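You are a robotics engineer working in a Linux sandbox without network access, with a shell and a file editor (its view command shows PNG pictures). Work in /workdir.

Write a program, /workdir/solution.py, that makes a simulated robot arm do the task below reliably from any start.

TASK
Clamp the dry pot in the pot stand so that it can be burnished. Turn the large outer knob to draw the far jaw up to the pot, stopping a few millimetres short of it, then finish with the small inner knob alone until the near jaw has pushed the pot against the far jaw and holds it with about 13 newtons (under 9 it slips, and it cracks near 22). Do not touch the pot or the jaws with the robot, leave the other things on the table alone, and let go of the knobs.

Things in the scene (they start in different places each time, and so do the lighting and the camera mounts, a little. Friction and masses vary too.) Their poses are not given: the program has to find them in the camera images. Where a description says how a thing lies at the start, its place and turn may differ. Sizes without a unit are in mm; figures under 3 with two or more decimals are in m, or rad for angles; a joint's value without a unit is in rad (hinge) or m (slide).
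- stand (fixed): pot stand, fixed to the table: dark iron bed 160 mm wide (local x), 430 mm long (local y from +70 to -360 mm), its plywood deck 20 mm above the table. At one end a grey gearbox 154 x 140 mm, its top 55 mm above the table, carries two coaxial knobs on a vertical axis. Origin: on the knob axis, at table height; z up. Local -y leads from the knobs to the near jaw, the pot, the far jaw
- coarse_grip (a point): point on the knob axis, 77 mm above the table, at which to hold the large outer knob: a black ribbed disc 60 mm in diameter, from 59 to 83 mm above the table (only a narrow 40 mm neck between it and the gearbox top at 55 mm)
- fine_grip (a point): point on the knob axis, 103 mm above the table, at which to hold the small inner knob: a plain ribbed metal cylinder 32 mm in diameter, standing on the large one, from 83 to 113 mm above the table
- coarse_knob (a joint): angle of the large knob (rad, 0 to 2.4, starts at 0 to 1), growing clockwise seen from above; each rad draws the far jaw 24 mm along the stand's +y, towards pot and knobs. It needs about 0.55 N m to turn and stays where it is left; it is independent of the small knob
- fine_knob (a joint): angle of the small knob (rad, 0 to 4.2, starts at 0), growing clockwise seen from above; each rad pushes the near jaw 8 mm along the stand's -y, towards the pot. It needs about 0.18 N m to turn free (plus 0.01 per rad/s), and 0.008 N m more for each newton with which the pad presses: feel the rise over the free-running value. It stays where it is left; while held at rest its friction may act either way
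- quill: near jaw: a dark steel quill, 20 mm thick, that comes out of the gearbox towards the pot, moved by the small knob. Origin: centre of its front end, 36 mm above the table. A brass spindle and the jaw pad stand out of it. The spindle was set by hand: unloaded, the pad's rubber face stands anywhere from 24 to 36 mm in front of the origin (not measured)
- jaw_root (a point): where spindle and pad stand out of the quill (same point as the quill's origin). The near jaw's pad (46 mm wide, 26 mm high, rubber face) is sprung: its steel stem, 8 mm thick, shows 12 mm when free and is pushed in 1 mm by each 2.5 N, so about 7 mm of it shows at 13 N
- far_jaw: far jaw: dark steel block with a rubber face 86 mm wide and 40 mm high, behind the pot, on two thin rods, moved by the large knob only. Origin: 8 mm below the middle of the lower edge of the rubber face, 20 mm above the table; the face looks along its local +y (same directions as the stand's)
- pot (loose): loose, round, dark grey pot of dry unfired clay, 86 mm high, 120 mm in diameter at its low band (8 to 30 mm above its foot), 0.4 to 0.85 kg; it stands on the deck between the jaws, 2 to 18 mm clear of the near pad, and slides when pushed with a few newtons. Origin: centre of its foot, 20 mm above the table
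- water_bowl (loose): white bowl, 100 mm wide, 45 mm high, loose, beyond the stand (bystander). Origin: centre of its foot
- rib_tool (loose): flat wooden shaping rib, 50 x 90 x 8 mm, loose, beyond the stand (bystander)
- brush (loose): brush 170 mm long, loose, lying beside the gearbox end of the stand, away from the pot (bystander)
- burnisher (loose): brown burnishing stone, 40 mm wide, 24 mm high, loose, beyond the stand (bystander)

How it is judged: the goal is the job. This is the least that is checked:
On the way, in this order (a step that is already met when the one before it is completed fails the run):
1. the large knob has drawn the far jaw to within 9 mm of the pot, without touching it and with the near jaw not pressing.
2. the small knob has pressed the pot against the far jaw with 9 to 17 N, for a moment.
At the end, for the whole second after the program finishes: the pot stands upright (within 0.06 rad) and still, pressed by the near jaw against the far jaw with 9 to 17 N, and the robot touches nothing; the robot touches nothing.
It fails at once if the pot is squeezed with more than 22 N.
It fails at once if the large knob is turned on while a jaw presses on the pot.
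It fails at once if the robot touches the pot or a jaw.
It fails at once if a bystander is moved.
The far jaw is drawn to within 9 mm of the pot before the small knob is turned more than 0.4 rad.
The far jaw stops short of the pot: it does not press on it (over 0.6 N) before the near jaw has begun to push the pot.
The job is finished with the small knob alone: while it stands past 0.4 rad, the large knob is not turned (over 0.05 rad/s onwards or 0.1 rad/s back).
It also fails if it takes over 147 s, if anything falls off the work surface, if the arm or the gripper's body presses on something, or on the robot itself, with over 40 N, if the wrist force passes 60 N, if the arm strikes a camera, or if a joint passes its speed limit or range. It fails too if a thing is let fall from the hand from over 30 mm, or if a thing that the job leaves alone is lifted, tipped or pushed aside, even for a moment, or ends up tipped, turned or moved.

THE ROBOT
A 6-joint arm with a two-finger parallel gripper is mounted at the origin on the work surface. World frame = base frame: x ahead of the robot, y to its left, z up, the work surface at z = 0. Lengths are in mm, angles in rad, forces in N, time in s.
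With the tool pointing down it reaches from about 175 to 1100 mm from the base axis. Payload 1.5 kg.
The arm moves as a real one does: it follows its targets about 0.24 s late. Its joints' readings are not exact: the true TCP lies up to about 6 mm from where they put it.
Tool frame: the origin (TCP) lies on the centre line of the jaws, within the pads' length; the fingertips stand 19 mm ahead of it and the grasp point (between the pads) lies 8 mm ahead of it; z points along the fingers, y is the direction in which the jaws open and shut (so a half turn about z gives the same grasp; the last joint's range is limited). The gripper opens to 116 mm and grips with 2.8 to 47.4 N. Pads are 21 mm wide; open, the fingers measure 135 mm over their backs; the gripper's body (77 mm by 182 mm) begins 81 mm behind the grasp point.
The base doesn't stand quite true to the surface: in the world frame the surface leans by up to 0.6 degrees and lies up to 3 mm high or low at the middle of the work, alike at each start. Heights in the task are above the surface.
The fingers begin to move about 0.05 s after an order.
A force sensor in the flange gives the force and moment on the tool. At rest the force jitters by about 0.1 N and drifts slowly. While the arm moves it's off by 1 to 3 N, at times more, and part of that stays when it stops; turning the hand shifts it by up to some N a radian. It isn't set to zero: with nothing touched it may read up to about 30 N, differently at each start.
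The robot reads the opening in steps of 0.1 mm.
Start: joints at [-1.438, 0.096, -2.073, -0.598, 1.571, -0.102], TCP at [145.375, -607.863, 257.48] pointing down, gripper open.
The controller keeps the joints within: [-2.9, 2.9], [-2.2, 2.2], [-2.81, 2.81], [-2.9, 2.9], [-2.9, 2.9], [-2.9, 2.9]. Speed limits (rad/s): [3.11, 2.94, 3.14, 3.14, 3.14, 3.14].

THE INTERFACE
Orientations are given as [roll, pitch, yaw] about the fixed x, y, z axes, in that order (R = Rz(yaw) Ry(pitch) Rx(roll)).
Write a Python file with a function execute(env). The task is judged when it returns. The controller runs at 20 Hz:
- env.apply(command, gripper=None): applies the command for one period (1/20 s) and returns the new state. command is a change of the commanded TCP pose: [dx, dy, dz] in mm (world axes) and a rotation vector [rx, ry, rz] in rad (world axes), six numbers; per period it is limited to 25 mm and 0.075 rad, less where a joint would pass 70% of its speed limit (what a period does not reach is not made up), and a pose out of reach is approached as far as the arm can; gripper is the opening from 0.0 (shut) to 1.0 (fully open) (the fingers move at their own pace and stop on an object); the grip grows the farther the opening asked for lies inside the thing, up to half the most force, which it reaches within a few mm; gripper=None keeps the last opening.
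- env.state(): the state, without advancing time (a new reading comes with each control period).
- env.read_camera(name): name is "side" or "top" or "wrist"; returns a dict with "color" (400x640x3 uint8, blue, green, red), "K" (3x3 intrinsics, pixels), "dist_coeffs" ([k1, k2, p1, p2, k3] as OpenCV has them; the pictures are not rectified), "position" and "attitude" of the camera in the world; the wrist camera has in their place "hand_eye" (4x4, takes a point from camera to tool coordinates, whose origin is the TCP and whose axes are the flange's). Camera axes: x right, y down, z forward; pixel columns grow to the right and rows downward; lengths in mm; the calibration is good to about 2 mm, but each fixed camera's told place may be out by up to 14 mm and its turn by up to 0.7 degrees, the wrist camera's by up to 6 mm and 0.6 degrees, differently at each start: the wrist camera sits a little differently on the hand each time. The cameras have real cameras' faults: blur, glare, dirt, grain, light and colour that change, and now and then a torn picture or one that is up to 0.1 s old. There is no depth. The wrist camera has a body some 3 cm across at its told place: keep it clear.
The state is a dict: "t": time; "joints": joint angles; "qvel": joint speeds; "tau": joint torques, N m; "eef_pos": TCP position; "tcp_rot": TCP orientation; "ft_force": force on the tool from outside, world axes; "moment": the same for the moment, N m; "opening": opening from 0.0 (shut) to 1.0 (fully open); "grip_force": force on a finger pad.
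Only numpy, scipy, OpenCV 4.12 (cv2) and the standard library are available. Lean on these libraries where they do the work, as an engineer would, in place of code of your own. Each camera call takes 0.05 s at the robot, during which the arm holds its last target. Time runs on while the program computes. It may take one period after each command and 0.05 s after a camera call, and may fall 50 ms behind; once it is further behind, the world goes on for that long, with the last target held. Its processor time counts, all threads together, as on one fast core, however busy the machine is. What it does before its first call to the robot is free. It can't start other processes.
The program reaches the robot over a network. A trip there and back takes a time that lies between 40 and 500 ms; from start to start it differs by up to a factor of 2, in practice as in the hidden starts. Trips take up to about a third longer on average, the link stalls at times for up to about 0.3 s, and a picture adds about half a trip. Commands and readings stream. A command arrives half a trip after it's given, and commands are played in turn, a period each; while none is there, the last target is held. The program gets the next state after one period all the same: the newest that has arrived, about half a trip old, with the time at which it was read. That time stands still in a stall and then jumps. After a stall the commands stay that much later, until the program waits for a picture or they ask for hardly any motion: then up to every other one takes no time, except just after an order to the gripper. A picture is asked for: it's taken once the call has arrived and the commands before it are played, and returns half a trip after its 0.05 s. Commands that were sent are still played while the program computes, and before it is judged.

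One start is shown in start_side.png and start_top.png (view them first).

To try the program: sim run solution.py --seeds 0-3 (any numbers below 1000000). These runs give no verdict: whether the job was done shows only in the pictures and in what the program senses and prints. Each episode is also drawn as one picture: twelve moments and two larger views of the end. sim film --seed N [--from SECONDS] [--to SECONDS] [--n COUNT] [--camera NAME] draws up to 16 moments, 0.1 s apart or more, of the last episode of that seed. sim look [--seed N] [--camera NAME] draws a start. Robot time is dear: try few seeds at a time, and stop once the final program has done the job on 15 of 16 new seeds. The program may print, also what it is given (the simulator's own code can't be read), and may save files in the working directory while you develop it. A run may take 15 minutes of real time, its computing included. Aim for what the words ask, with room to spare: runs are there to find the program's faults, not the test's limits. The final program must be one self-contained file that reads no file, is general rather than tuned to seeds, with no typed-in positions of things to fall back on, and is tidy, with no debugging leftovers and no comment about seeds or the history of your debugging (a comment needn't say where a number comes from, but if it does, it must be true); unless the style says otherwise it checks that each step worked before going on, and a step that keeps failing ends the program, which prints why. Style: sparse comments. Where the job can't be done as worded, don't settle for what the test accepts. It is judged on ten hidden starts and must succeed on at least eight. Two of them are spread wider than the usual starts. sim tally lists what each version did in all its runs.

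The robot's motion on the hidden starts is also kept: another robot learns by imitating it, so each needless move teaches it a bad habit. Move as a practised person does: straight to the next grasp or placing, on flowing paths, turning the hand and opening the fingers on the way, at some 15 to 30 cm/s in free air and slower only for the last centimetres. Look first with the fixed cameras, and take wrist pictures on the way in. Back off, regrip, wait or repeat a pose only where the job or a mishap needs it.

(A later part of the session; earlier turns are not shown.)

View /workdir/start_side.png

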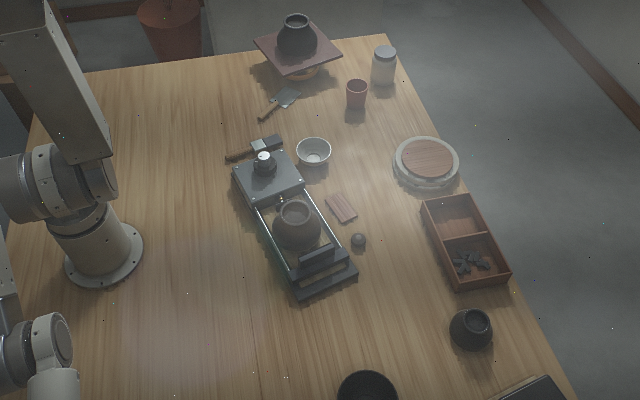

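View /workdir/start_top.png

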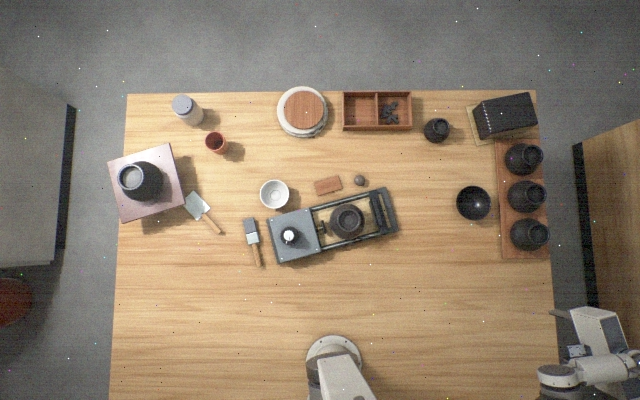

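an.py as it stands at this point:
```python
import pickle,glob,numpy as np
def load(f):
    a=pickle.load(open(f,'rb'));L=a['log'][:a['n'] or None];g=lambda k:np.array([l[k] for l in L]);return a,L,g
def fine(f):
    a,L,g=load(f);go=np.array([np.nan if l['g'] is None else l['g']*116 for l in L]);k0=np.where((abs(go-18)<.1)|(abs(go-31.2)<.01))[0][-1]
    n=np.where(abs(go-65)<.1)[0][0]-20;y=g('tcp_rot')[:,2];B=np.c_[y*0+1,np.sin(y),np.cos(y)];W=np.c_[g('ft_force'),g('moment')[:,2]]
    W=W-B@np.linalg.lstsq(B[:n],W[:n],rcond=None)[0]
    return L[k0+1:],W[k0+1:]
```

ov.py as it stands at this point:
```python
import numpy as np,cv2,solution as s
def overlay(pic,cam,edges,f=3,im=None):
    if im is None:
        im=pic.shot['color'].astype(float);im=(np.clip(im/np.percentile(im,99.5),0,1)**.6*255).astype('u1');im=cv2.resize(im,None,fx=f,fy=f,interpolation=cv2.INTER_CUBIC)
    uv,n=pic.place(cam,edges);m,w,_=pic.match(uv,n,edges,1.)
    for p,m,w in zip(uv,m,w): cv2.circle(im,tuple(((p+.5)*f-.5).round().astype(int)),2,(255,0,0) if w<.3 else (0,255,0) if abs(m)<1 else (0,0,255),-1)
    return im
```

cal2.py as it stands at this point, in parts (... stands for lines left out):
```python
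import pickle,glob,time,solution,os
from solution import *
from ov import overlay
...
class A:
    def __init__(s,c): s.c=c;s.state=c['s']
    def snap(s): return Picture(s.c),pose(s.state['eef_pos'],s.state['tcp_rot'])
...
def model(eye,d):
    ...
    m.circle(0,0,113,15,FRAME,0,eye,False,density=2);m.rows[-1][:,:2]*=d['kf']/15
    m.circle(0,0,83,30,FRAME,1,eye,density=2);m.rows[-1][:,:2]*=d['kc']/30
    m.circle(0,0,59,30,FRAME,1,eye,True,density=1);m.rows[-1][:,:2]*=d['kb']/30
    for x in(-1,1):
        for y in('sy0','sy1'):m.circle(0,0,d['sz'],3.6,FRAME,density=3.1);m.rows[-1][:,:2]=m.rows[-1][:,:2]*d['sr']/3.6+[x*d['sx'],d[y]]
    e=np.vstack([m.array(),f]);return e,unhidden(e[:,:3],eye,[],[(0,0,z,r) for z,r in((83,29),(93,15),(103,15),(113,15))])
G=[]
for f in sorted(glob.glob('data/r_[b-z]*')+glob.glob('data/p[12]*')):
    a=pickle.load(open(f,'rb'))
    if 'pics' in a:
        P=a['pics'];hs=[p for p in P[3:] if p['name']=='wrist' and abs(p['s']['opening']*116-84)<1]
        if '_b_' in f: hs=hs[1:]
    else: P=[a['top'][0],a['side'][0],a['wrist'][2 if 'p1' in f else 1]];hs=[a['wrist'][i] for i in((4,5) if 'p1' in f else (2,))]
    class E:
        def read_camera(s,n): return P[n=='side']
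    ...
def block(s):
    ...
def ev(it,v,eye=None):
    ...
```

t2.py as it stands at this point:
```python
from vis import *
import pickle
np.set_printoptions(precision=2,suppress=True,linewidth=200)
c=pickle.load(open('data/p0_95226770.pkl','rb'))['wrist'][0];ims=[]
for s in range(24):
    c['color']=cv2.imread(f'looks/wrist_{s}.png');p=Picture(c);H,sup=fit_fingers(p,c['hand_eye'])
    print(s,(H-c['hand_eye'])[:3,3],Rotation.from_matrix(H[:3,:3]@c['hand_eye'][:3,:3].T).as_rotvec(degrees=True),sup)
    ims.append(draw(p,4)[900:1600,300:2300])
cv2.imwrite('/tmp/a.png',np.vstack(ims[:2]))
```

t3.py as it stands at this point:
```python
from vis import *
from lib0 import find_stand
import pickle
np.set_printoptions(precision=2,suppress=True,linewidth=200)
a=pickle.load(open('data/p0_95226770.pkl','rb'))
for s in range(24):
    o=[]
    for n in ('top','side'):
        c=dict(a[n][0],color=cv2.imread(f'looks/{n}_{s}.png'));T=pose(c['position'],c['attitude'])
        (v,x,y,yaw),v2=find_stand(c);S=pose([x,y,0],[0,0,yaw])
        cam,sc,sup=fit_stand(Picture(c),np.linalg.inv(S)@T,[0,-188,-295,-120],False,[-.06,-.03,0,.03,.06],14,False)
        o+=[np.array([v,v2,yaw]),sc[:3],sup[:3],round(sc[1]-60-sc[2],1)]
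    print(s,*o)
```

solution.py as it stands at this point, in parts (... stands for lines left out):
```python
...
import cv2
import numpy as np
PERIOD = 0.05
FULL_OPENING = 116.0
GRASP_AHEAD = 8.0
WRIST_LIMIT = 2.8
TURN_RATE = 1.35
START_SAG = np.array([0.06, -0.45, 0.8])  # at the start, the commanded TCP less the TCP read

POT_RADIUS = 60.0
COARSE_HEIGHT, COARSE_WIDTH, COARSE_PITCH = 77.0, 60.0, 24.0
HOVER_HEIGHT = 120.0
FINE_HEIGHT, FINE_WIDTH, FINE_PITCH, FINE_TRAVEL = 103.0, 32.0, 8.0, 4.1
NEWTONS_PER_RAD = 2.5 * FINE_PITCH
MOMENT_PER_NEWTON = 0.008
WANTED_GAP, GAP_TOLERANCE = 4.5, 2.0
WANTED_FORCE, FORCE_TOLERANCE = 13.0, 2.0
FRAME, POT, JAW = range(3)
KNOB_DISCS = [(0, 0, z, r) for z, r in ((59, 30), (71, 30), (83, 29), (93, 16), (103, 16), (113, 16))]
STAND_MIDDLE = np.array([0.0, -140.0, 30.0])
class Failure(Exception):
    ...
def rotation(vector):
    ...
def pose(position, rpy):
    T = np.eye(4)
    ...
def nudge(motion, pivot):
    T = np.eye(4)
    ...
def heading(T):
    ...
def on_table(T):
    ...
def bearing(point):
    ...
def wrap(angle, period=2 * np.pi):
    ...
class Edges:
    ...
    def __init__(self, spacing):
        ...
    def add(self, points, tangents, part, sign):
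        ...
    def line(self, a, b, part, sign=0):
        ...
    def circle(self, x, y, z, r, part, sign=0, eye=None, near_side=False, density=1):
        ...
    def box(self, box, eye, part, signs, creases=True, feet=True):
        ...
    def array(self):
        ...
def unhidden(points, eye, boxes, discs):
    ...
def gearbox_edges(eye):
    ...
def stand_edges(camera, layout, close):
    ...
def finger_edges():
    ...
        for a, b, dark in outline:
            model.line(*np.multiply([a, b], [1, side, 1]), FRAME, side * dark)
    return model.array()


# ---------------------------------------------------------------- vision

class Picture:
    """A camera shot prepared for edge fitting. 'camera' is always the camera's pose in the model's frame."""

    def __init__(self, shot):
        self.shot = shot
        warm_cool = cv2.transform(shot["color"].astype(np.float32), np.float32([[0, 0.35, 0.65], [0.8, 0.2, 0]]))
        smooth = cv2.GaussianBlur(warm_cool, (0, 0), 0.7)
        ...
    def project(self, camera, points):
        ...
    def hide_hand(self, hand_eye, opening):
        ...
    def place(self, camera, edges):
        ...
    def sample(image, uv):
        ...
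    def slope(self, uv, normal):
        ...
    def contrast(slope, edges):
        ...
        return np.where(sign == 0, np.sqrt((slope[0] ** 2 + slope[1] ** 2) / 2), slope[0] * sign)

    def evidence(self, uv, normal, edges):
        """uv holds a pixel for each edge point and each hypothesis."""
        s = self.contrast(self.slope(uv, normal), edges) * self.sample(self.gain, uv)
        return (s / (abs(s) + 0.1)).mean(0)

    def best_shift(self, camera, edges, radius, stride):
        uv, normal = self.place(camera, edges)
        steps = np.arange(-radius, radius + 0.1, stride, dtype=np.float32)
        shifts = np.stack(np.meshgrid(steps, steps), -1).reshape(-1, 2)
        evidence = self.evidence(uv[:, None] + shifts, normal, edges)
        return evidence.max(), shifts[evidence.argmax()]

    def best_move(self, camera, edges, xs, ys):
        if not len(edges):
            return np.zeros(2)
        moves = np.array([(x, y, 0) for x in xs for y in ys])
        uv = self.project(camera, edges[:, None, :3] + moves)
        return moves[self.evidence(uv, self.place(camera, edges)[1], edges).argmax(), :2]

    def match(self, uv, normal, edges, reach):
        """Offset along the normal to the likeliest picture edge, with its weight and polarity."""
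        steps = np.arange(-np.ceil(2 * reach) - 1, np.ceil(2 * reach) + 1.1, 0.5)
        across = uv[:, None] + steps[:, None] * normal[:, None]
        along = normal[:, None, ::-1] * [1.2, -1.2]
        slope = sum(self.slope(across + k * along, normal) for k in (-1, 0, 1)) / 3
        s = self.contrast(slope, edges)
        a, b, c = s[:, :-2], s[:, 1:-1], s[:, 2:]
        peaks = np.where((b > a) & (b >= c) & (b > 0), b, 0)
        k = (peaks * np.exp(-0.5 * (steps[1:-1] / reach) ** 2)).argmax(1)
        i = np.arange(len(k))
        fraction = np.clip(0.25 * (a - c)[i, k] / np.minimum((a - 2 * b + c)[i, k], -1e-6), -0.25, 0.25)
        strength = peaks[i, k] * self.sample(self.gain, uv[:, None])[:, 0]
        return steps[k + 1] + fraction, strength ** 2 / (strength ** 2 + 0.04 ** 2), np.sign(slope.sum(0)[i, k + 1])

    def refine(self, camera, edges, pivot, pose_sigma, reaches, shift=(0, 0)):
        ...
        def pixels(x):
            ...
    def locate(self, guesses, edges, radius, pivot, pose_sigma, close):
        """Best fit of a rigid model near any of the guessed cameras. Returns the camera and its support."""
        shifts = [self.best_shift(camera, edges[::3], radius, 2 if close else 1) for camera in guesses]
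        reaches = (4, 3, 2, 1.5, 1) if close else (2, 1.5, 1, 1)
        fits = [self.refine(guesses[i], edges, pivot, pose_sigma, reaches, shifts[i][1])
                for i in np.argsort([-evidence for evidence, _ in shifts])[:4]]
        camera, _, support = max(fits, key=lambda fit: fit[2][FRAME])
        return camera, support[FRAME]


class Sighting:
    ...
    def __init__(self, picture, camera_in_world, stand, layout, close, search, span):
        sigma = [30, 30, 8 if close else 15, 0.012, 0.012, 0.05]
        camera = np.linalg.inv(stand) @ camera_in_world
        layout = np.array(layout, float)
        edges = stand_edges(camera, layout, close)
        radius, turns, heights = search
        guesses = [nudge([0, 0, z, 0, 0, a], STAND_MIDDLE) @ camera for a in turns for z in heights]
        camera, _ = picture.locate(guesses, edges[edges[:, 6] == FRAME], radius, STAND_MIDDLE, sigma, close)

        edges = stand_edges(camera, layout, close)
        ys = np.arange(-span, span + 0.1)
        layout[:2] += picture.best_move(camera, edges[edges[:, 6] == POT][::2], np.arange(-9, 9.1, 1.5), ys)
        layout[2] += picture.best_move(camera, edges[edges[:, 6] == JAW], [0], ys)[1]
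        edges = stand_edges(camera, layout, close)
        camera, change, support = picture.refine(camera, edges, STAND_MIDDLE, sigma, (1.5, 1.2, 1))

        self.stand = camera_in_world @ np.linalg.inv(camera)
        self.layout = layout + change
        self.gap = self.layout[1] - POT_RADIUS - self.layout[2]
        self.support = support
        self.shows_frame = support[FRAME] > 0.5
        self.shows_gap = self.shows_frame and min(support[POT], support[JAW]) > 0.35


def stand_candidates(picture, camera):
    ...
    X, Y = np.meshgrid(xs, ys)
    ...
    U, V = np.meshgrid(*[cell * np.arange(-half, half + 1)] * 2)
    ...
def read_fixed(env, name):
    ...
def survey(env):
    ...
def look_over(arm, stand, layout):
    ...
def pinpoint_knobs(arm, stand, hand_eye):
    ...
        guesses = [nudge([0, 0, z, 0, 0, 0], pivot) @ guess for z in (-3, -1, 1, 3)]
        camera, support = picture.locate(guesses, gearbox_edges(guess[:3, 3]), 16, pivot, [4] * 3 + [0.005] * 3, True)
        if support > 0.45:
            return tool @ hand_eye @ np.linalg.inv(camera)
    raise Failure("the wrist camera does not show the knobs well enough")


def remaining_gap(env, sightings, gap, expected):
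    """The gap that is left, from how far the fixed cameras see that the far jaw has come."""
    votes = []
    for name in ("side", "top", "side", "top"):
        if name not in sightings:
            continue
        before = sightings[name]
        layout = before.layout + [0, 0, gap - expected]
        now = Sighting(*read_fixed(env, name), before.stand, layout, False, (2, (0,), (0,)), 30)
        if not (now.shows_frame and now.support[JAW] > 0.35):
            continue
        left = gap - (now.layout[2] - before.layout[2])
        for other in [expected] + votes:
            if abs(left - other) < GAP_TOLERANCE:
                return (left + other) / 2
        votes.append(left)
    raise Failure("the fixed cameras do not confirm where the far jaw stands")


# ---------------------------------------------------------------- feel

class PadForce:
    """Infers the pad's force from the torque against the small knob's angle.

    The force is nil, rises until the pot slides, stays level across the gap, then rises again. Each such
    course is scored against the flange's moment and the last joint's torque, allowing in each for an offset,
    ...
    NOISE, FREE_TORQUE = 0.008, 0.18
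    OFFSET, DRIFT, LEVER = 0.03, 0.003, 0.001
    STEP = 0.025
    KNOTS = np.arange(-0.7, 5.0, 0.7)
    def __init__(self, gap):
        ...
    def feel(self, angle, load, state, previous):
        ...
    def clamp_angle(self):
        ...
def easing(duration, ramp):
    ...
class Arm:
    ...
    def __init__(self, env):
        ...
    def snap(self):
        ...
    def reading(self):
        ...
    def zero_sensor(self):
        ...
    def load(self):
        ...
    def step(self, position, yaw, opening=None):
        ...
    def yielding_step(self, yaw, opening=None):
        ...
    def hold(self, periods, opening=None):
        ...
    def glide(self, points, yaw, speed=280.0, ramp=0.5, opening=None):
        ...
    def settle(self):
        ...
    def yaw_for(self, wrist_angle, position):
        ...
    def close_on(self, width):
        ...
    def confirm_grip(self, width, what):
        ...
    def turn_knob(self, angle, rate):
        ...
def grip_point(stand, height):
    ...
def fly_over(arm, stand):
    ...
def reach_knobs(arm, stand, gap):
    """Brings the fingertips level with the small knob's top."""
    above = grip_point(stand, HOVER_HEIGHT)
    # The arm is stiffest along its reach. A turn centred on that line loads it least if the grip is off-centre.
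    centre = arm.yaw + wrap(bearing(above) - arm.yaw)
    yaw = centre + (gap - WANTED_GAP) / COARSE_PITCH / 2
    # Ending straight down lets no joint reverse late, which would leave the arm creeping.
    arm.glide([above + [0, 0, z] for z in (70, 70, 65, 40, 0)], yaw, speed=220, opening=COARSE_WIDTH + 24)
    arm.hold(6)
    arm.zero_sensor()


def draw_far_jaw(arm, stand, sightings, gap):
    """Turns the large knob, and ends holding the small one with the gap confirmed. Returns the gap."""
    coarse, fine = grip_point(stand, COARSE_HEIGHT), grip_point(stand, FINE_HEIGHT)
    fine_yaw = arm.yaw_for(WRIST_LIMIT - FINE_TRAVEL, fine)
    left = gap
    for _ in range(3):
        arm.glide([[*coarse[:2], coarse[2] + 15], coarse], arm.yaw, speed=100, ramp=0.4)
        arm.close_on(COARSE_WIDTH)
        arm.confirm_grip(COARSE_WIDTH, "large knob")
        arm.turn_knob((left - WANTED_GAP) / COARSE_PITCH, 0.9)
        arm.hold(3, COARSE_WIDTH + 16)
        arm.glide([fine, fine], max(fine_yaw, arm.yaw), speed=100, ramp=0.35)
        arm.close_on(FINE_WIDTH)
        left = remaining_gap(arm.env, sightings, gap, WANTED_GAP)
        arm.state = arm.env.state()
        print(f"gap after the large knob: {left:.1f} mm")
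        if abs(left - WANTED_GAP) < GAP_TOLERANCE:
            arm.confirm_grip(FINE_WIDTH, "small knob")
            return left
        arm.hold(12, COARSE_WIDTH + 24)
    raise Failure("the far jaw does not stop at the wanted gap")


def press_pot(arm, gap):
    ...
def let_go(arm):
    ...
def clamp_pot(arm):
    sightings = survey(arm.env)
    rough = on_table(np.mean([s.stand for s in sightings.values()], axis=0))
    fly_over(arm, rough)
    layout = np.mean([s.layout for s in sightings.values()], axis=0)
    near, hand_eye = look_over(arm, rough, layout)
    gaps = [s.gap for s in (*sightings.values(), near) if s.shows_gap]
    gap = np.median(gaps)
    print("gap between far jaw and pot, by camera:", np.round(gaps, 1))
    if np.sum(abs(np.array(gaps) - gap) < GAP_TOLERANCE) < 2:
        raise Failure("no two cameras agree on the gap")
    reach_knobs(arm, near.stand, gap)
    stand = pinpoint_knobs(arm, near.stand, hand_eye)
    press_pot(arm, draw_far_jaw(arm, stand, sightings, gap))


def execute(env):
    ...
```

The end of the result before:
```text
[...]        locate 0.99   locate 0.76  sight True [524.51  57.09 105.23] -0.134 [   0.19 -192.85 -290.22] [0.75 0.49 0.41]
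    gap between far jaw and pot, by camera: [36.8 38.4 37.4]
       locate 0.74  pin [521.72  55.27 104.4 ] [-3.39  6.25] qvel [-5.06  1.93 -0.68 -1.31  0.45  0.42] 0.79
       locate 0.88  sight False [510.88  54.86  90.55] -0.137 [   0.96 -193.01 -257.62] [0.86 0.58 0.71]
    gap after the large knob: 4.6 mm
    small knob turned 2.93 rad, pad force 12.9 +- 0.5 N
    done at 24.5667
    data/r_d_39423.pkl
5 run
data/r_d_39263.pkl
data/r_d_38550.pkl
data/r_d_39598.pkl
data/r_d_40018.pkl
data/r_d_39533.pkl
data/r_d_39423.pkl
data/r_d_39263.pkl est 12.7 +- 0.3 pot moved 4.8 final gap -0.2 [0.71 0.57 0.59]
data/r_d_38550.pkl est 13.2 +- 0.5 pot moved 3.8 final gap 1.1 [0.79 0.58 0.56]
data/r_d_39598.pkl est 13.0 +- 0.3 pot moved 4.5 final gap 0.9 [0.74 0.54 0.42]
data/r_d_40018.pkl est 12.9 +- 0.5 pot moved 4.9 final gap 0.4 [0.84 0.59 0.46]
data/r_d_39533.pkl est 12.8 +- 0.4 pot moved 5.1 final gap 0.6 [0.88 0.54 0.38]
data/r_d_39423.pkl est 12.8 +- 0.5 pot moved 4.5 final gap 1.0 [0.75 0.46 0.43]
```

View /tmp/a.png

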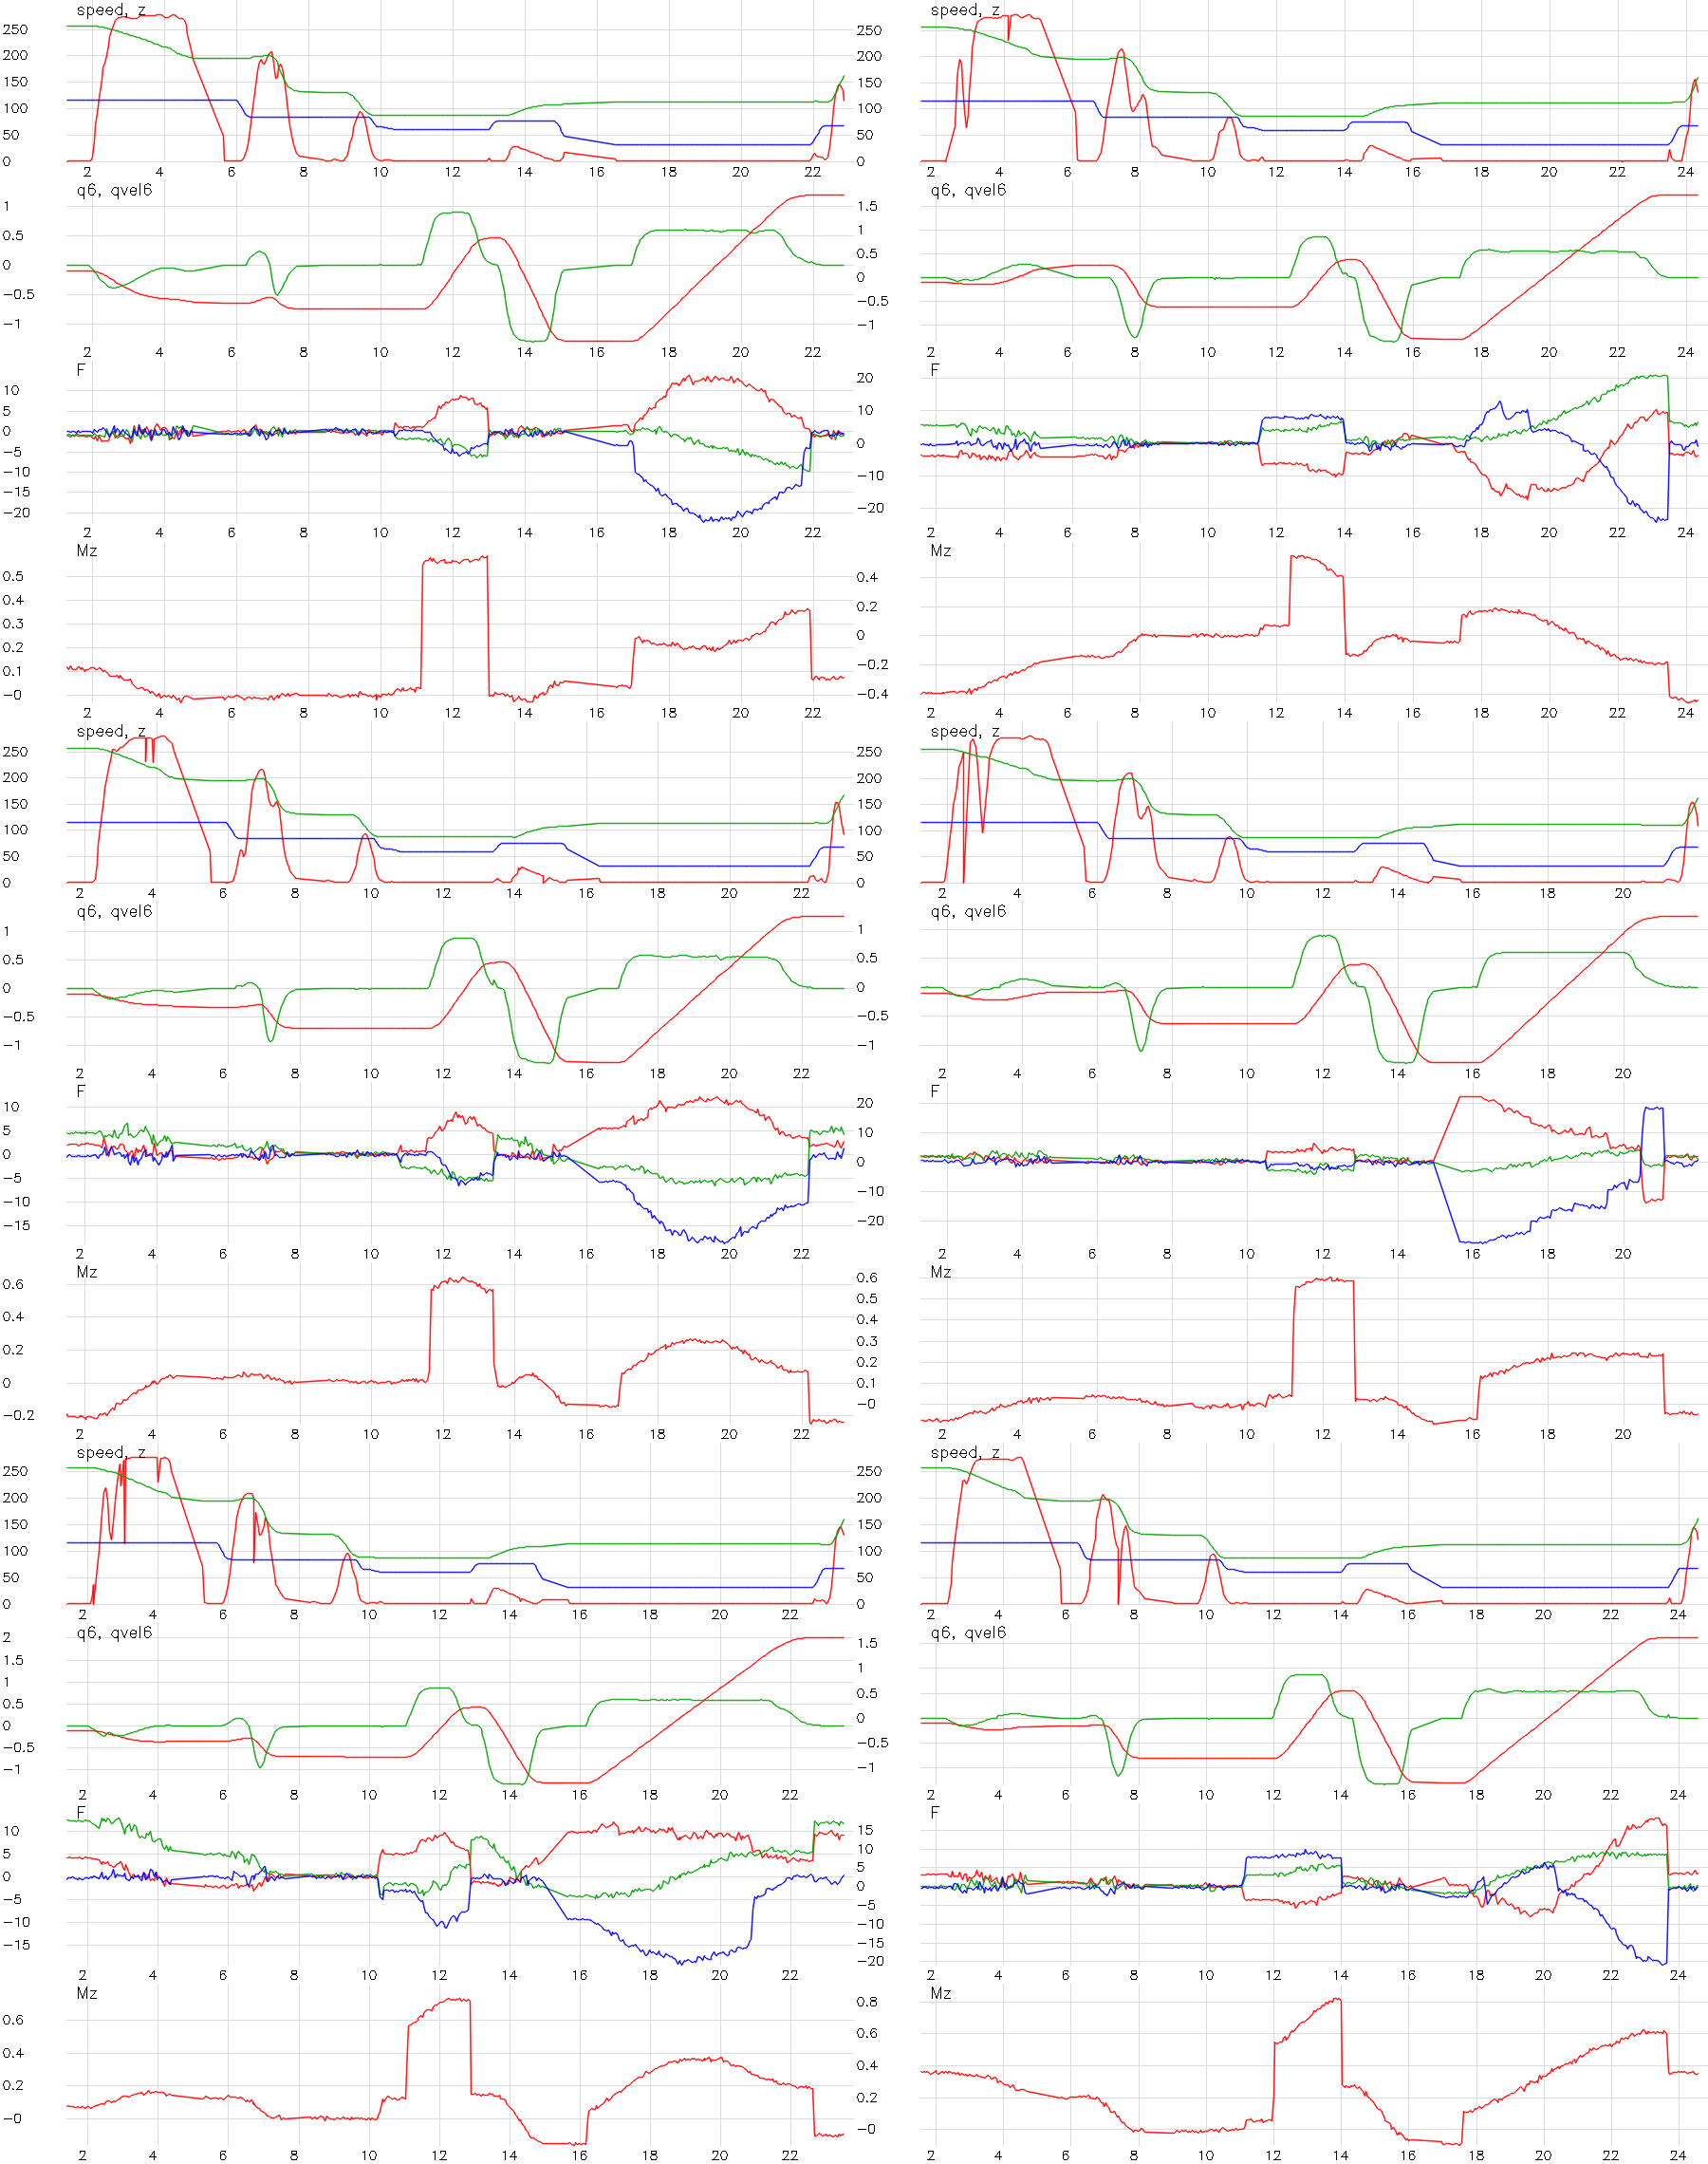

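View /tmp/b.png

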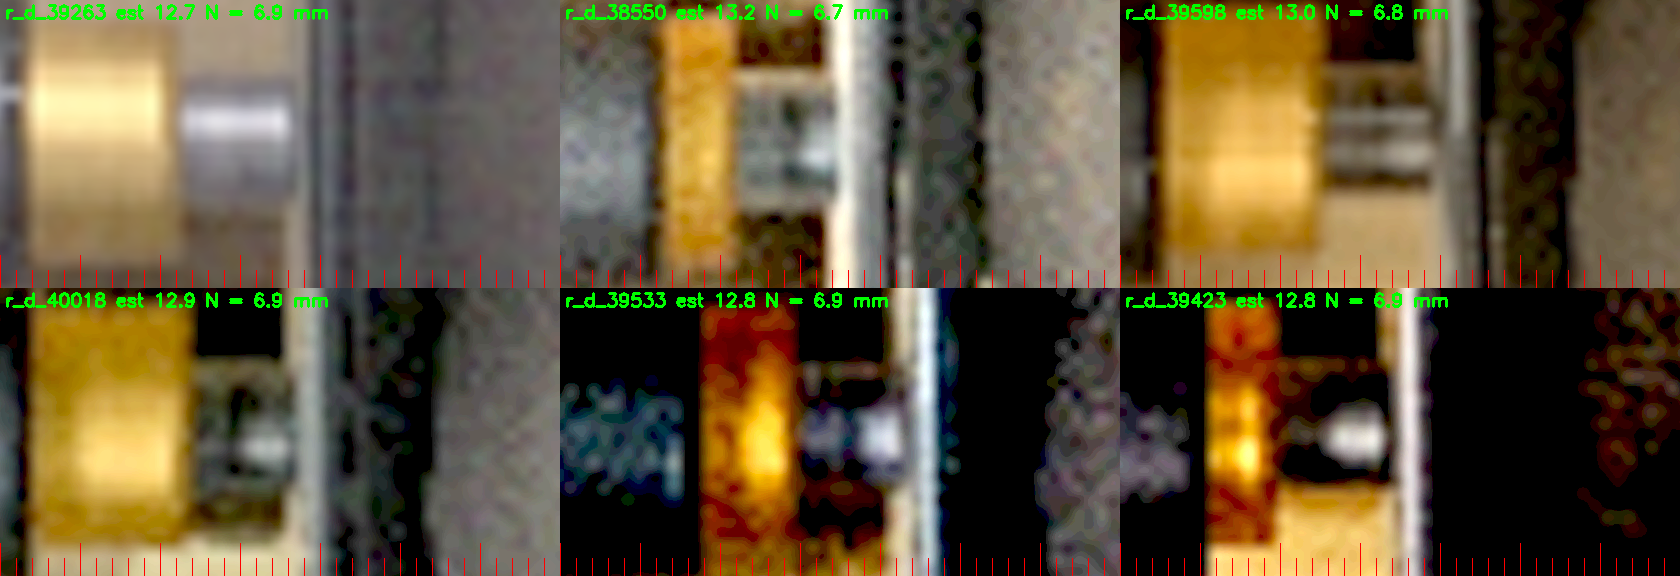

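```bash
cd /workdir; cat > off6.py <<'E'
from an import *
from solution import *
from ov import overlay
np.set_printoptions(precision=2,suppress=True,linewidth=200)
ims=[]
for f,i,n in [('d_39263',4,'side'),('d_39263',5,'top'),('c_39691',0,'top'),('c_37796',4,'side')]:
    P=load(f'data/r_{f}.pkl')[0]['pics']
    class E:
        def read_camera(s,n): return P[n=='side']
    b=survey(E())[n];c=P[i];p=Picture(c);T=pose(c['position'],c['attitude']);s=Sighting(p,T,b.stand,[b.layout[0],b.layout[1],b.layout[1]-64.5],False,(2,(0,),(0,)),30) if i else b
    cam=np.linalg.inv(s.stand)@T;print(s.layout,s.support);im=overlay(p,cam,stand_edges(cam,s.layout,False),f=6);u=p.project(cam,np.array([0,-170,30.]))*6
    ims.append(cv2.getRectSubPix(im,(950,900),(float(u[0]),float(u[1]))))
cv2.imwrite('/tmp/a.png',np.vstack([np.hstack(ims[:2]),np.hstack(ims[2:])]))
E
python3 off6.py
```

View /tmp/a.png

```text
[   0.79 -192.88 -273.86] [0.68 0.63 0.47]
[   1.15 -191.9  -257.14] [0.6  0.58 0.64]
[   6.52 -191.61 -276.86] [0.55 0.6  0.7 ]
[   0.4  -194.12 -258.19] [0.69 0.66 0.73]
```

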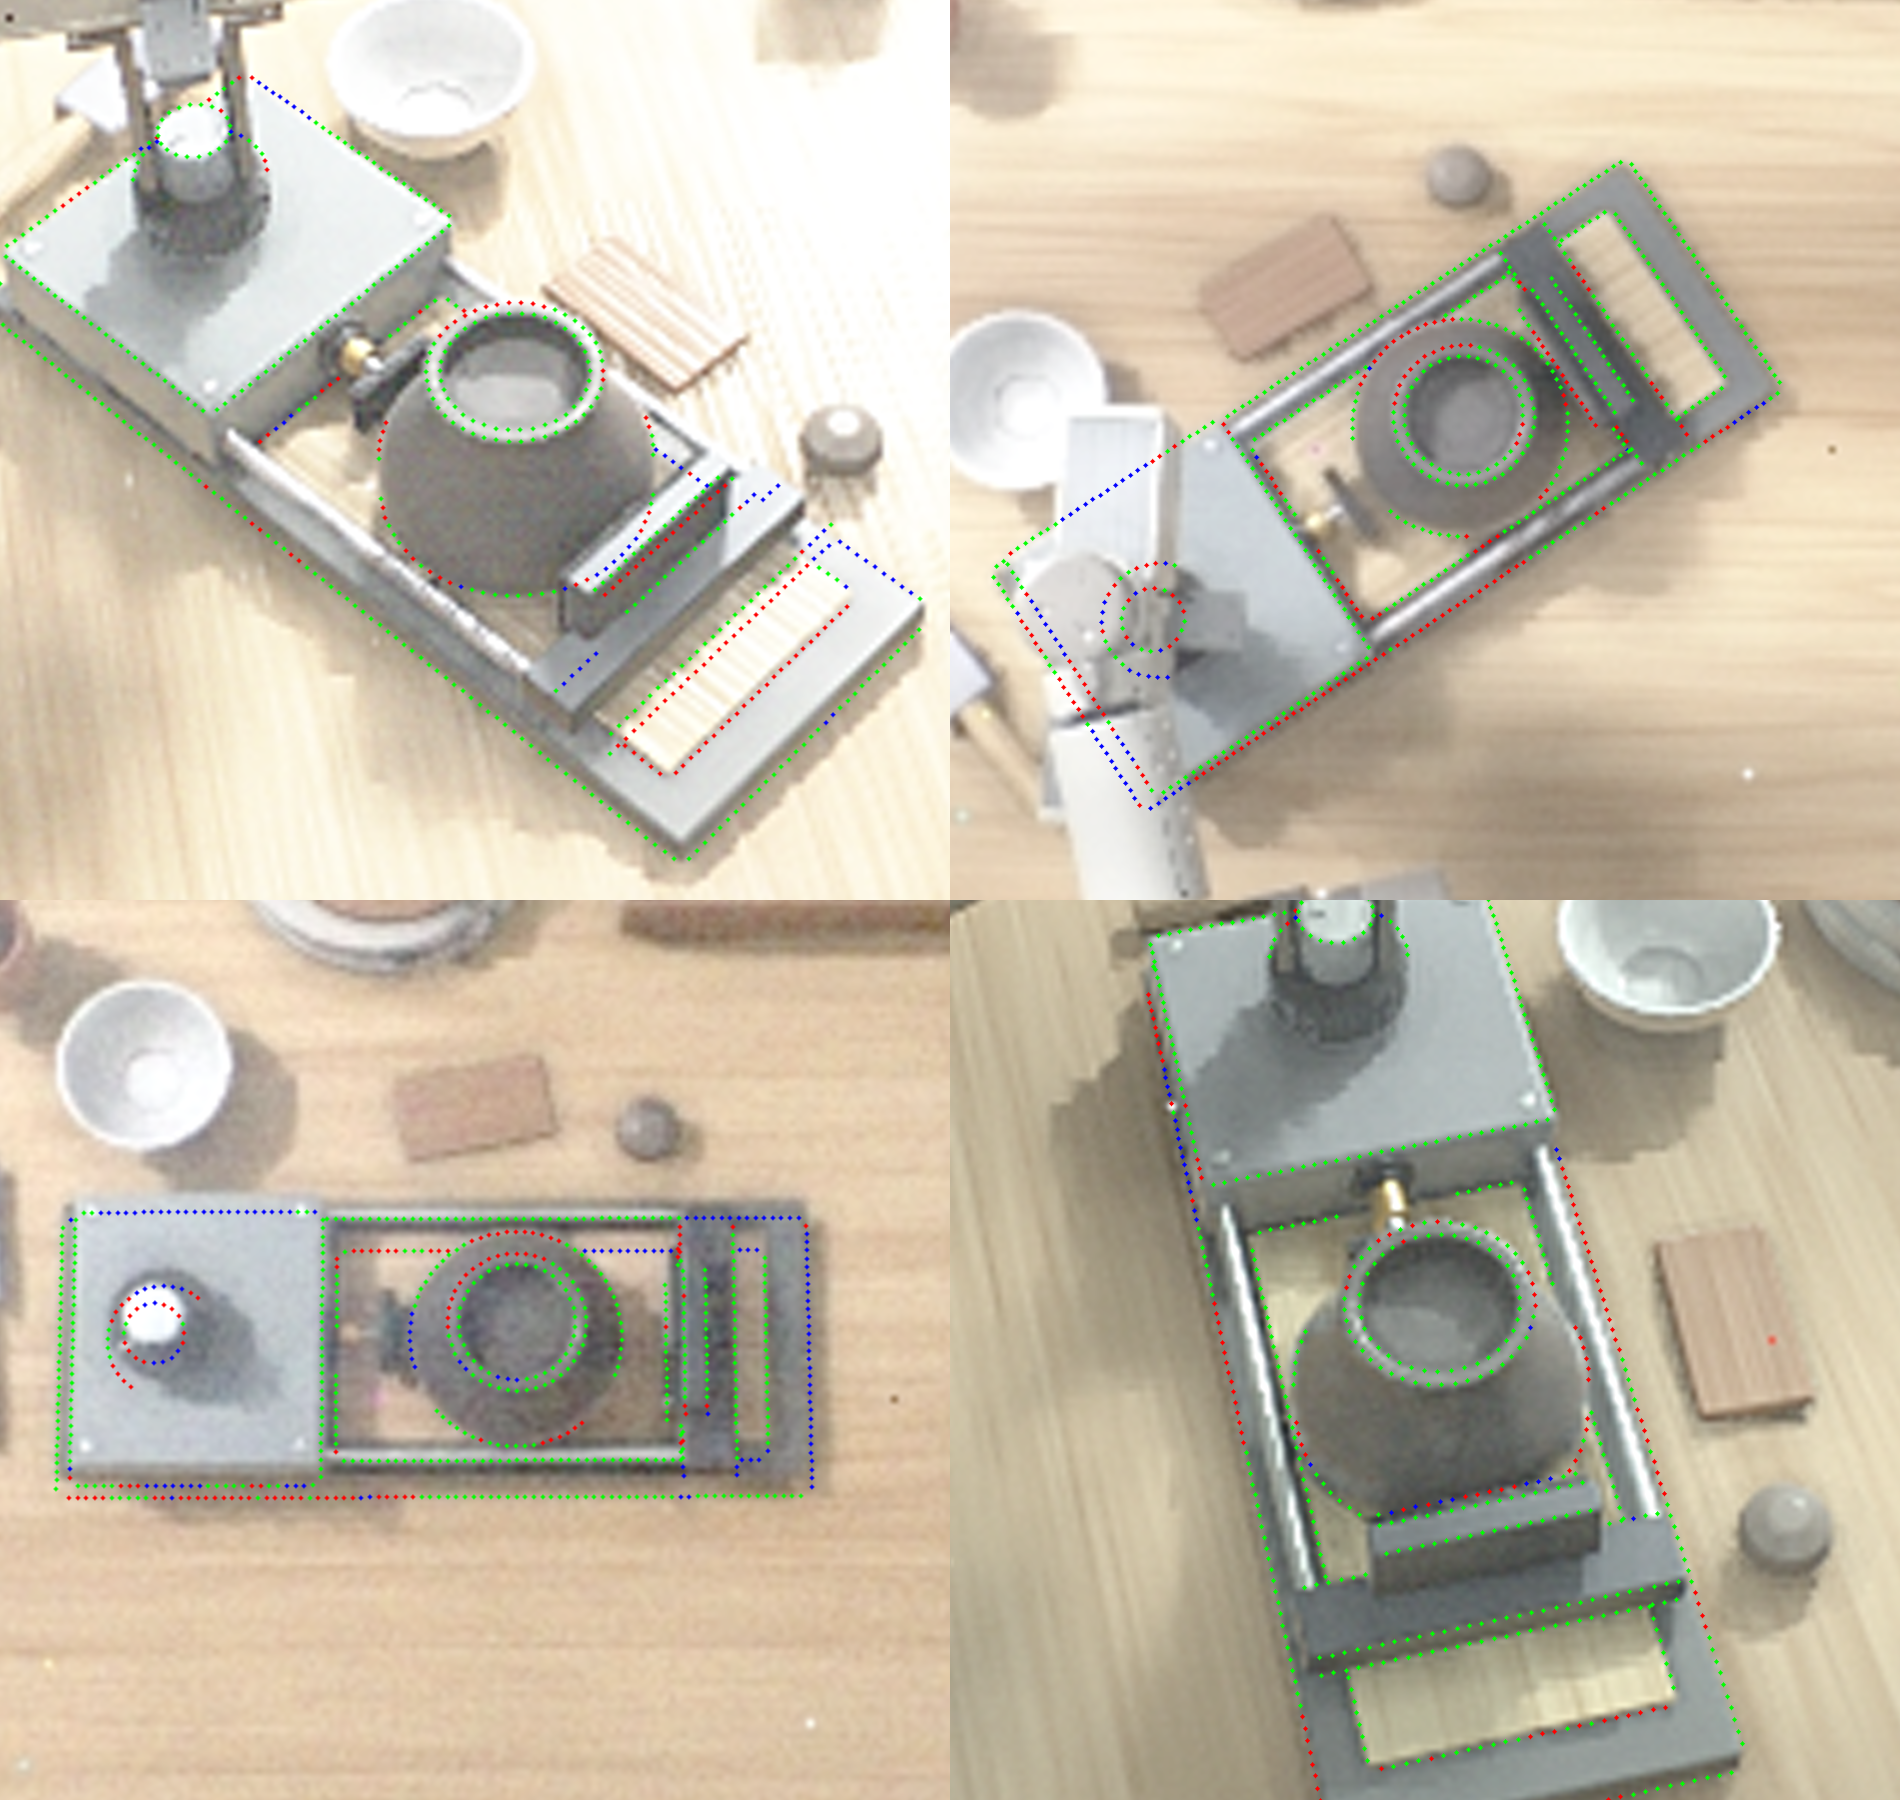

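```bash
cd /workdir; python3 - <<'E'
s=open('solution.py').read()
def R(a,b):
    global s
    assert s.count(a)==1,a
    s=s.replace(a,b)
def B(a,z,b):
    global s
    i=s.index(a);j=s.index(z,i);s=s[:i]+b+s[j:]
R("class Picture:",'''def top_peaks(grid, count):
    """Flat indices of the highest local maxima."""
    grid = np.asarray(grid, np.float32)
    peaks = np.flatnonzero(grid >= cv2.dilate(grid, np.ones((5, 5))))
    return peaks[np.argsort(-grid.ravel()[peaks])[:count]]


class Picture:''')
B("    def best_shift(","    def match(",'''    def likely_shifts(self, camera, edges, radius, stride):
        """The two best shifts of the whole model in the picture, each with its evidence."""
        uv, normal = self.place(camera, edges)
        steps = np.arange(-radius, radius + 0.1, stride, dtype=np.float32)
        shifts = np.stack(np.meshgrid(steps, steps), -1).reshape(-1, 2)
        evidence = self.evidence(uv[:, None] + shifts, normal, edges)
        return [(evidence[i], shifts[i]) for i in top_peaks(evidence.reshape(len(steps), -1), 2)]

    def likely_moves(self, camera, edges, xs, ys, count):
        """The best moves of one part in the stand's plane."""
        if not len(edges):
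            return np.zeros((1, 2))
        moves = np.array([(x, y, 0) for x in xs for y in ys])
        uv = self.project(camera, edges[:, None, :3] + moves)
        evidence = self.evidence(uv, self.place(camera, edges)[1], edges)
        return moves[top_peaks(evidence.reshape(len(xs), -1), count), :2]

''')
B("        shifts = [self.best_shift","        camera, _, support = max(",'''        starts = [(evidence, rank, camera, shift) for camera in guesses for rank, (evidence, shift)
                  in enumerate(self.likely_shifts(camera, edges[::3], radius, 2 if close else 1))]
        starts.sort(key=lambda start: -start[0])
        starts = [s for s in starts if s[1] == 0][:4] + [s for s in starts if s[1] == 1][:2]
        reaches = (4, 3, 2, 1.5, 1) if close else (2, 1.5, 1, 1)
        fits = [self.refine(camera, edges, pivot, pose_sigma, reaches, shift) for _, _, camera, shift in starts]
''')
B("        layout[:2] += picture.best_move","        self.gap =",'''        layout[:2] += picture.likely_moves(camera, edges[edges[:, 6] == POT][::2], np.arange(-9, 9.1, 1.5), ys, 1)[0]
        fits = []
        for _, dy in picture.likely_moves(camera, edges[edges[:, 6] == JAW], [0], ys, 4):
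            trial = layout + [0, 0, dy]
            fits.append((trial, *picture.refine(camera, stand_edges(camera, trial, close), STAND_MIDDLE, sigma, (1.5, 1.2, 1))))
        layout, camera, change, support = max(fits, key=lambda fit: fit[3][JAW])

        self.stand = camera_in_world @ np.linalg.inv(camera)
        self.layout = layout + change
''')
R("(abs(s) + 0.1)","(abs(s) + 0.06)")
B("def remaining_gap","# ---------------------------------------------------------------- feel",'''def measure_gap(arm, stand, sightings):
    """Adds the wrist camera's view to the fixed ones. Returns the gap, the stand's pose and the hand-eye pose."""
    layout = np.mean([s.layout for s in sightings.values()], axis=0)
    for _ in range(3):
        near, hand_eye = look_over(arm, stand, layout)
        gaps = np.array([s.gap for s in (*sightings.values(), near) if s.shows_gap])
        print("gap between far jaw and pot, by camera:", gaps.round(1), "mm")
        if np.sum(abs(gaps - np.median(gaps)) < GAP_TOLERANCE) >= 2:
            return np.median(gaps), near.stand, hand_eye
    raise Failure("no two cameras agree on the gap")


def remaining_gap(env, sightings, gap):
    """The gap that is left, once two of the hand's turn and the fixed cameras agree on the far jaw's travel."""
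    votes = {"hand": WANTED_GAP}
    for name in [n for n in ("side", "top") if n in sightings] * 2:
        before = sightings[name]
        layout = before.layout + [0, 0, gap - WANTED_GAP]
        now = Sighting(*read_fixed(env, name), before.stand, layout, False, (2, (0,), (0,)), gap)
        if now.support[FRAME] < 0.4 or now.support[JAW] < 0.4:
            continue
        votes[name] = gap - (now.layout[2] - before.layout[2])
        for other, vote in votes.items():
            if other != name and abs(vote - votes[name]) < GAP_TOLERANCE:
                return (vote + votes[name]) / 2
    raise Failure("the fixed cameras do not confirm where the far jaw stands")


''')
R("remaining_gap(arm.env, sightings, gap, WANTED_GAP)","remaining_gap(arm.env, sightings, gap)")
B("    layout = np.mean([s.layout for s in sightings.values()], axis=0)\n    near, hand_eye = look_over(arm, rough","    press_pot(arm, draw","""    gap, stand, hand_eye = measure_gap(arm, rough, sightings)
    reach_knobs(arm, stand, gap)
    stand = pinpoint_knobs(arm, stand, hand_eye)
""")
R("""    arm.glide([above + [0, 0, z] for z in (70, 70, 65, 40, 0)], yaw, speed=220, opening=COARSE_WIDTH + 24)
""","""    drop = np.array([0, 0, arm.position[2] - above[2]])
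    arm.glide([above + share * drop for share in (1, 1, 1, 0.6, 0)], yaw, speed=220, opening=COARSE_WIDTH + 24)
""")
R("""    fine_yaw = arm""","""    fine[:2] *= 1 + RISE_SHORTFALL / np.linalg.norm(fine[:2])
    fine_yaw = arm""")
R("\nPOT_RADIUS","RISE_SHORTFALL = 0.4  # after a rise the hand stops this much nearer the base than after a descent\n\nPOT_RADIUS")
open('solution.py','w').write(s)
E
cat > off7.py <<'E'
import sys,os,time
from an import *
from solution import *
np.set_printoptions(precision=2,suppress=True,linewidth=220);cv2.setNumThreads(1)
class A:
    def __init__(s,c): s.c=c;s.state=c['s']
    def snap(s): return Picture(s.c),pose(s.state['eef_pos'],s.state['tcp_rot'])
    def settle(s):pass
for f in sorted(glob.glob('data/r_[b-z]*')):
    a,L,g=load(f);P=a['pics'];t=[time.process_time()]
    class E:
        def read_camera(s,n): return P[n=='side']
    S=survey(E());t+=[time.process_time()];rough=on_table(np.mean([s.stand for s in S.values()],0));s0,H=look_over(A(P[2]),rough,S['side'].layout);t+=[time.process_time()]
    T=pinpoint_knobs(A(P[3]),s0.stand,H);t+=[time.process_time()];ss=[*S.values(),s0];gap=np.median([s.gap for s in ss]);o=[]
    for c in P[4:]:
        if c['name']!='wrist' and '_s_' not in f:
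            b=S[c['name']];n=Sighting(Picture(c),pose(c['position'],c['attitude']),b.stand,b.layout+[0,0,gap-4.5],False,(2,(0,),(0,)),gap);o+=[round(gap-n.layout[2]+b.layout[2],1),n.support]
    t+=[time.process_time()]
    print(f[7:-4],np.array([s.gap for s in ss]),*[s.support for s in ss],grip_point(T,95),*o,np.diff(t))
E
OMP_NUM_THREADS=1 python3 off7.py
cat > off8.py <<'E'
import pickle
from solution import *
np.set_printoptions(precision=2,suppress=True,linewidth=220)
a=pickle.load(open('data/p0_95226770.pkl','rb'))
for s in range(24):
    class E:
        def read_camera(_,n): return dict(a[n][0],color=cv2.imread(f'looks/{n}_{s}.png'))
    S=survey(E());print(s,[(n,round(float(v.gap),1),v.support) for n,v in S.items()])
E
python3 off8.py
```

```text
b_36534 [33.26 35.59 35.02] [0.75 0.61 0.64] [0.85 0.75 0.78] [0.81 0.53 0.69] [464.32  32.56 104.4 ] 5.0 [0.89 0.66 0.66] [0.28 0.18 0.05 0.06]
b_37796 [23.61 24.55 24.46] [0.79 0.61 0.79] [0.72 0.68 0.8 ] [0.76 0.58 0.53] [537.71  62.3  102.62] 5.0 [0.69 0.66 0.73] [0.25 0.2  0.05 0.05]
b_39691 [24.2  23.92 24.35] [0.74 0.54 0.64] [0.84 0.64 0.83] [0.78 0.76 0.65] [553.74 217.72 101.8 ] 4.5 [0.82 0.63 0.81] [0.26 0.22 0.05 0.05]
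c_36165 [47.65 47.76 46.41] [0.84 0.66 0.72] [0.83 0.76 0.74] [0.79 0.49 0.43] [483.39 -23.29 103.7 ] [0.27 0.2  0.06 0.  ]
c_37796 [23.61 24.55 24.64] [0.79 0.61 0.79] [0.72 0.68 0.8 ] [0.73 0.59 0.54] [538.38  61.55 102.78] 4.7 [0.69 0.67 0.73] [0.27 0.21 0.06 0.05]
c_39263 [34.18 33.63 33.56] [0.76 0.65 0.81] [0.72 0.72 0.88] [0.7  0.67 0.7 ] [407.47 169.1  103.28] [0.27 0.21 0.06 0.  ]
c_39691 [24.2  23.92 24.36] [0.74 0.54 0.64] [0.84 0.64 0.83] [0.78 0.79 0.62] [556.61 217.16 103.51] 4.3 [0.81 0.65 0.81] [0.27 0.22 0.05 0.05]
d_38550 [28.6  29.08 27.95] [0.79 0.71 0.74] [0.8  0.71 0.73] [0.77 0.58 0.57] [541.41 161.68 104.21] 4.7 [0.8  0.5  0.65] [0.26 0.21 0.05 0.05]
d_39263 [34.18 33.63 33.38] [0.76 0.65 0.81] [0.72 0.72 0.88] [0.7  0.63 0.68] [406.77 169.65 105.15] 4.6 [0.71 0.68 0.81] 5.7 [0.6  0.59 0.64] [0.26 0.17 0.05 0.09]
d_39423 [36.79 38.41 37.44] [0.86 0.74 0.85] [0.86 0.77 0.88] [0.76 0.5  0.41] [521.72  55.27 104.4 ] 4.6 [0.86 0.58 0.71] [0.25 0.2  0.06 0.05]
d_39533 [30.3  31.85 31.7 ] [0.84 0.71 0.78] [0.92 0.79 0.85] [0.88 0.52 0.48] [466.91  54.8  105.1 ] 4.8 [0.92 0.72 0.77] [0.28 0.22 0.06 0.05]
d_39598 [31.65 33.52 32.48] [0.85 0.68 0.82] [0.89 0.72 0.71] [0.8  0.56 0.65] [569.25   1.56 105.55] 4.4 [0.88 0.64 0.62] [0.3  0.23 0.06 0.05]
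d_40018 [29.21 28.86 29.25] [0.9  0.64 0.71] [0.87 0.73 0.8 ] [0.81 0.59 0.66] [527.31 162.87 103.99] 4.7 [0.89 0.61 0.78] [0.36 0.23 0.05 0.05]
s_36165 [47.65 47.76 46.32] [0.84 0.66 0.72] [0.83 0.76 0.74] [0.79 0.51 0.43] [482.89 -22.52 103.7 ] [0.25 0.21 0.06 0.  ]
0 [('top', 31.4, array([0.87, 0.76, 0.82])), ('side', 32.8, array([0.9 , 0.82, 0.85]))]
1 [('top', 33.8, array([0.69, 0.55, 0.7 ])), ('side', 34.8, array([0.85, 0.67, 0.75]))]
2 [('top', 25.3, array([0.87, 0.64, 0.74])), ('side', 26.4, array([0.79, 0.76, 0.8 ]))]
3 [('top', 39.2, array([0.86, 0.73, 0.77])), ('side', 39.4, array([0.87, 0.8 , 0.83]))]
4 [('top', 29.8, array([0.93, 0.74, 0.85])), ('side', 30.8, array([0.85, 0.8 , 0.82]))]
5 [('top', 25.2, array([0.82, 0.55, 0.76])), ('side', 25.8, array([0.79, 0.72, 0.76]))]
6 [('top', 43.6, array([0.9 , 0.68, 0.62])), ('side', 42.4, array([0.82, 0.72, 0.85]))]
7 [('top', 33.5, array([0.88, 0.57, 0.74])), ('side', 33.9, array([0.78, 0.78, 0.8 ]))]
8 [('top', 34.6, array([0.87, 0.65, 0.66])), ('side', 37.8, array([0.88, 0.8 , 0.75]))]
9 [('top', 24.3, array([0.86, 0.71, 0.78])), ('side', 25.1, array([0.91, 0.7 , 0.71]))]
10 [('top', 35.8, array([0.87, 0.7 , 0.7 ]))]
11 [('top', 33.9, array([0.68, 0.6 , 0.63])), ('side', 35.7, array([0.89, 0.76, 0.79]))]
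12 [('top', 23.5, array([0.8 , 0.61, 0.81])), ('side', 24.4, array([0.73, 0.72, 0.79]))]
13 [('top', 24.6, array([0.71, 0.56, 0.63])), ('side', 23.8, array([0.83, 0.62, 0.83]))]
14 [('top', 33.6, array([0.81, 0.58, 0.83])), ('side', 33.4, array([0.73, 0.72, 0.88]))]
15 [('top', 33.7, array([0.8 , 0.7 , 0.76])), ('side', 32.9, array([0.61, 0.75, 0.83]))]
16 [('top', 31.8, array([0.79, 0.57, 0.76])), ('side', 30.6, array([0.62, 0.81, 0.77]))]
17 [('top', 31.8, array([0.83, 0.69, 0.8 ])), ('side', 33.4, array([0.88, 0.73, 0.74]))]
18 [('top', 28.6, array([0.82, 0.62, 0.72])), ('side', 29.1, array([0.8 , 0.71, 0.74]))]
19 [('top', 29.2, array([0.89, 0.62, 0.71])), ('side', 28.9, array([0.87, 0.7 , 0.8 ]))]
20 [('top', 29.3, array([0.86, 0.71, 0.79])), ('side', 31.9, array([0.92, 0.79, 0.85]))]
21 [('top', 36.4, array([0.86, 0.72, 0.82])), ('side', 38.2, array([0.87, 0.73, 0.87]))]
22 [('top', 48.0, array([0.84, 0.65, 0.73])), ('side', 47.7, array([0.82, 0.77, 0.75]))]
23 [('top', 33.1, array([0.89, 0.68, 0.75])), ('side', 35.4, array([0.91, 0.81, 0.84]))]
```

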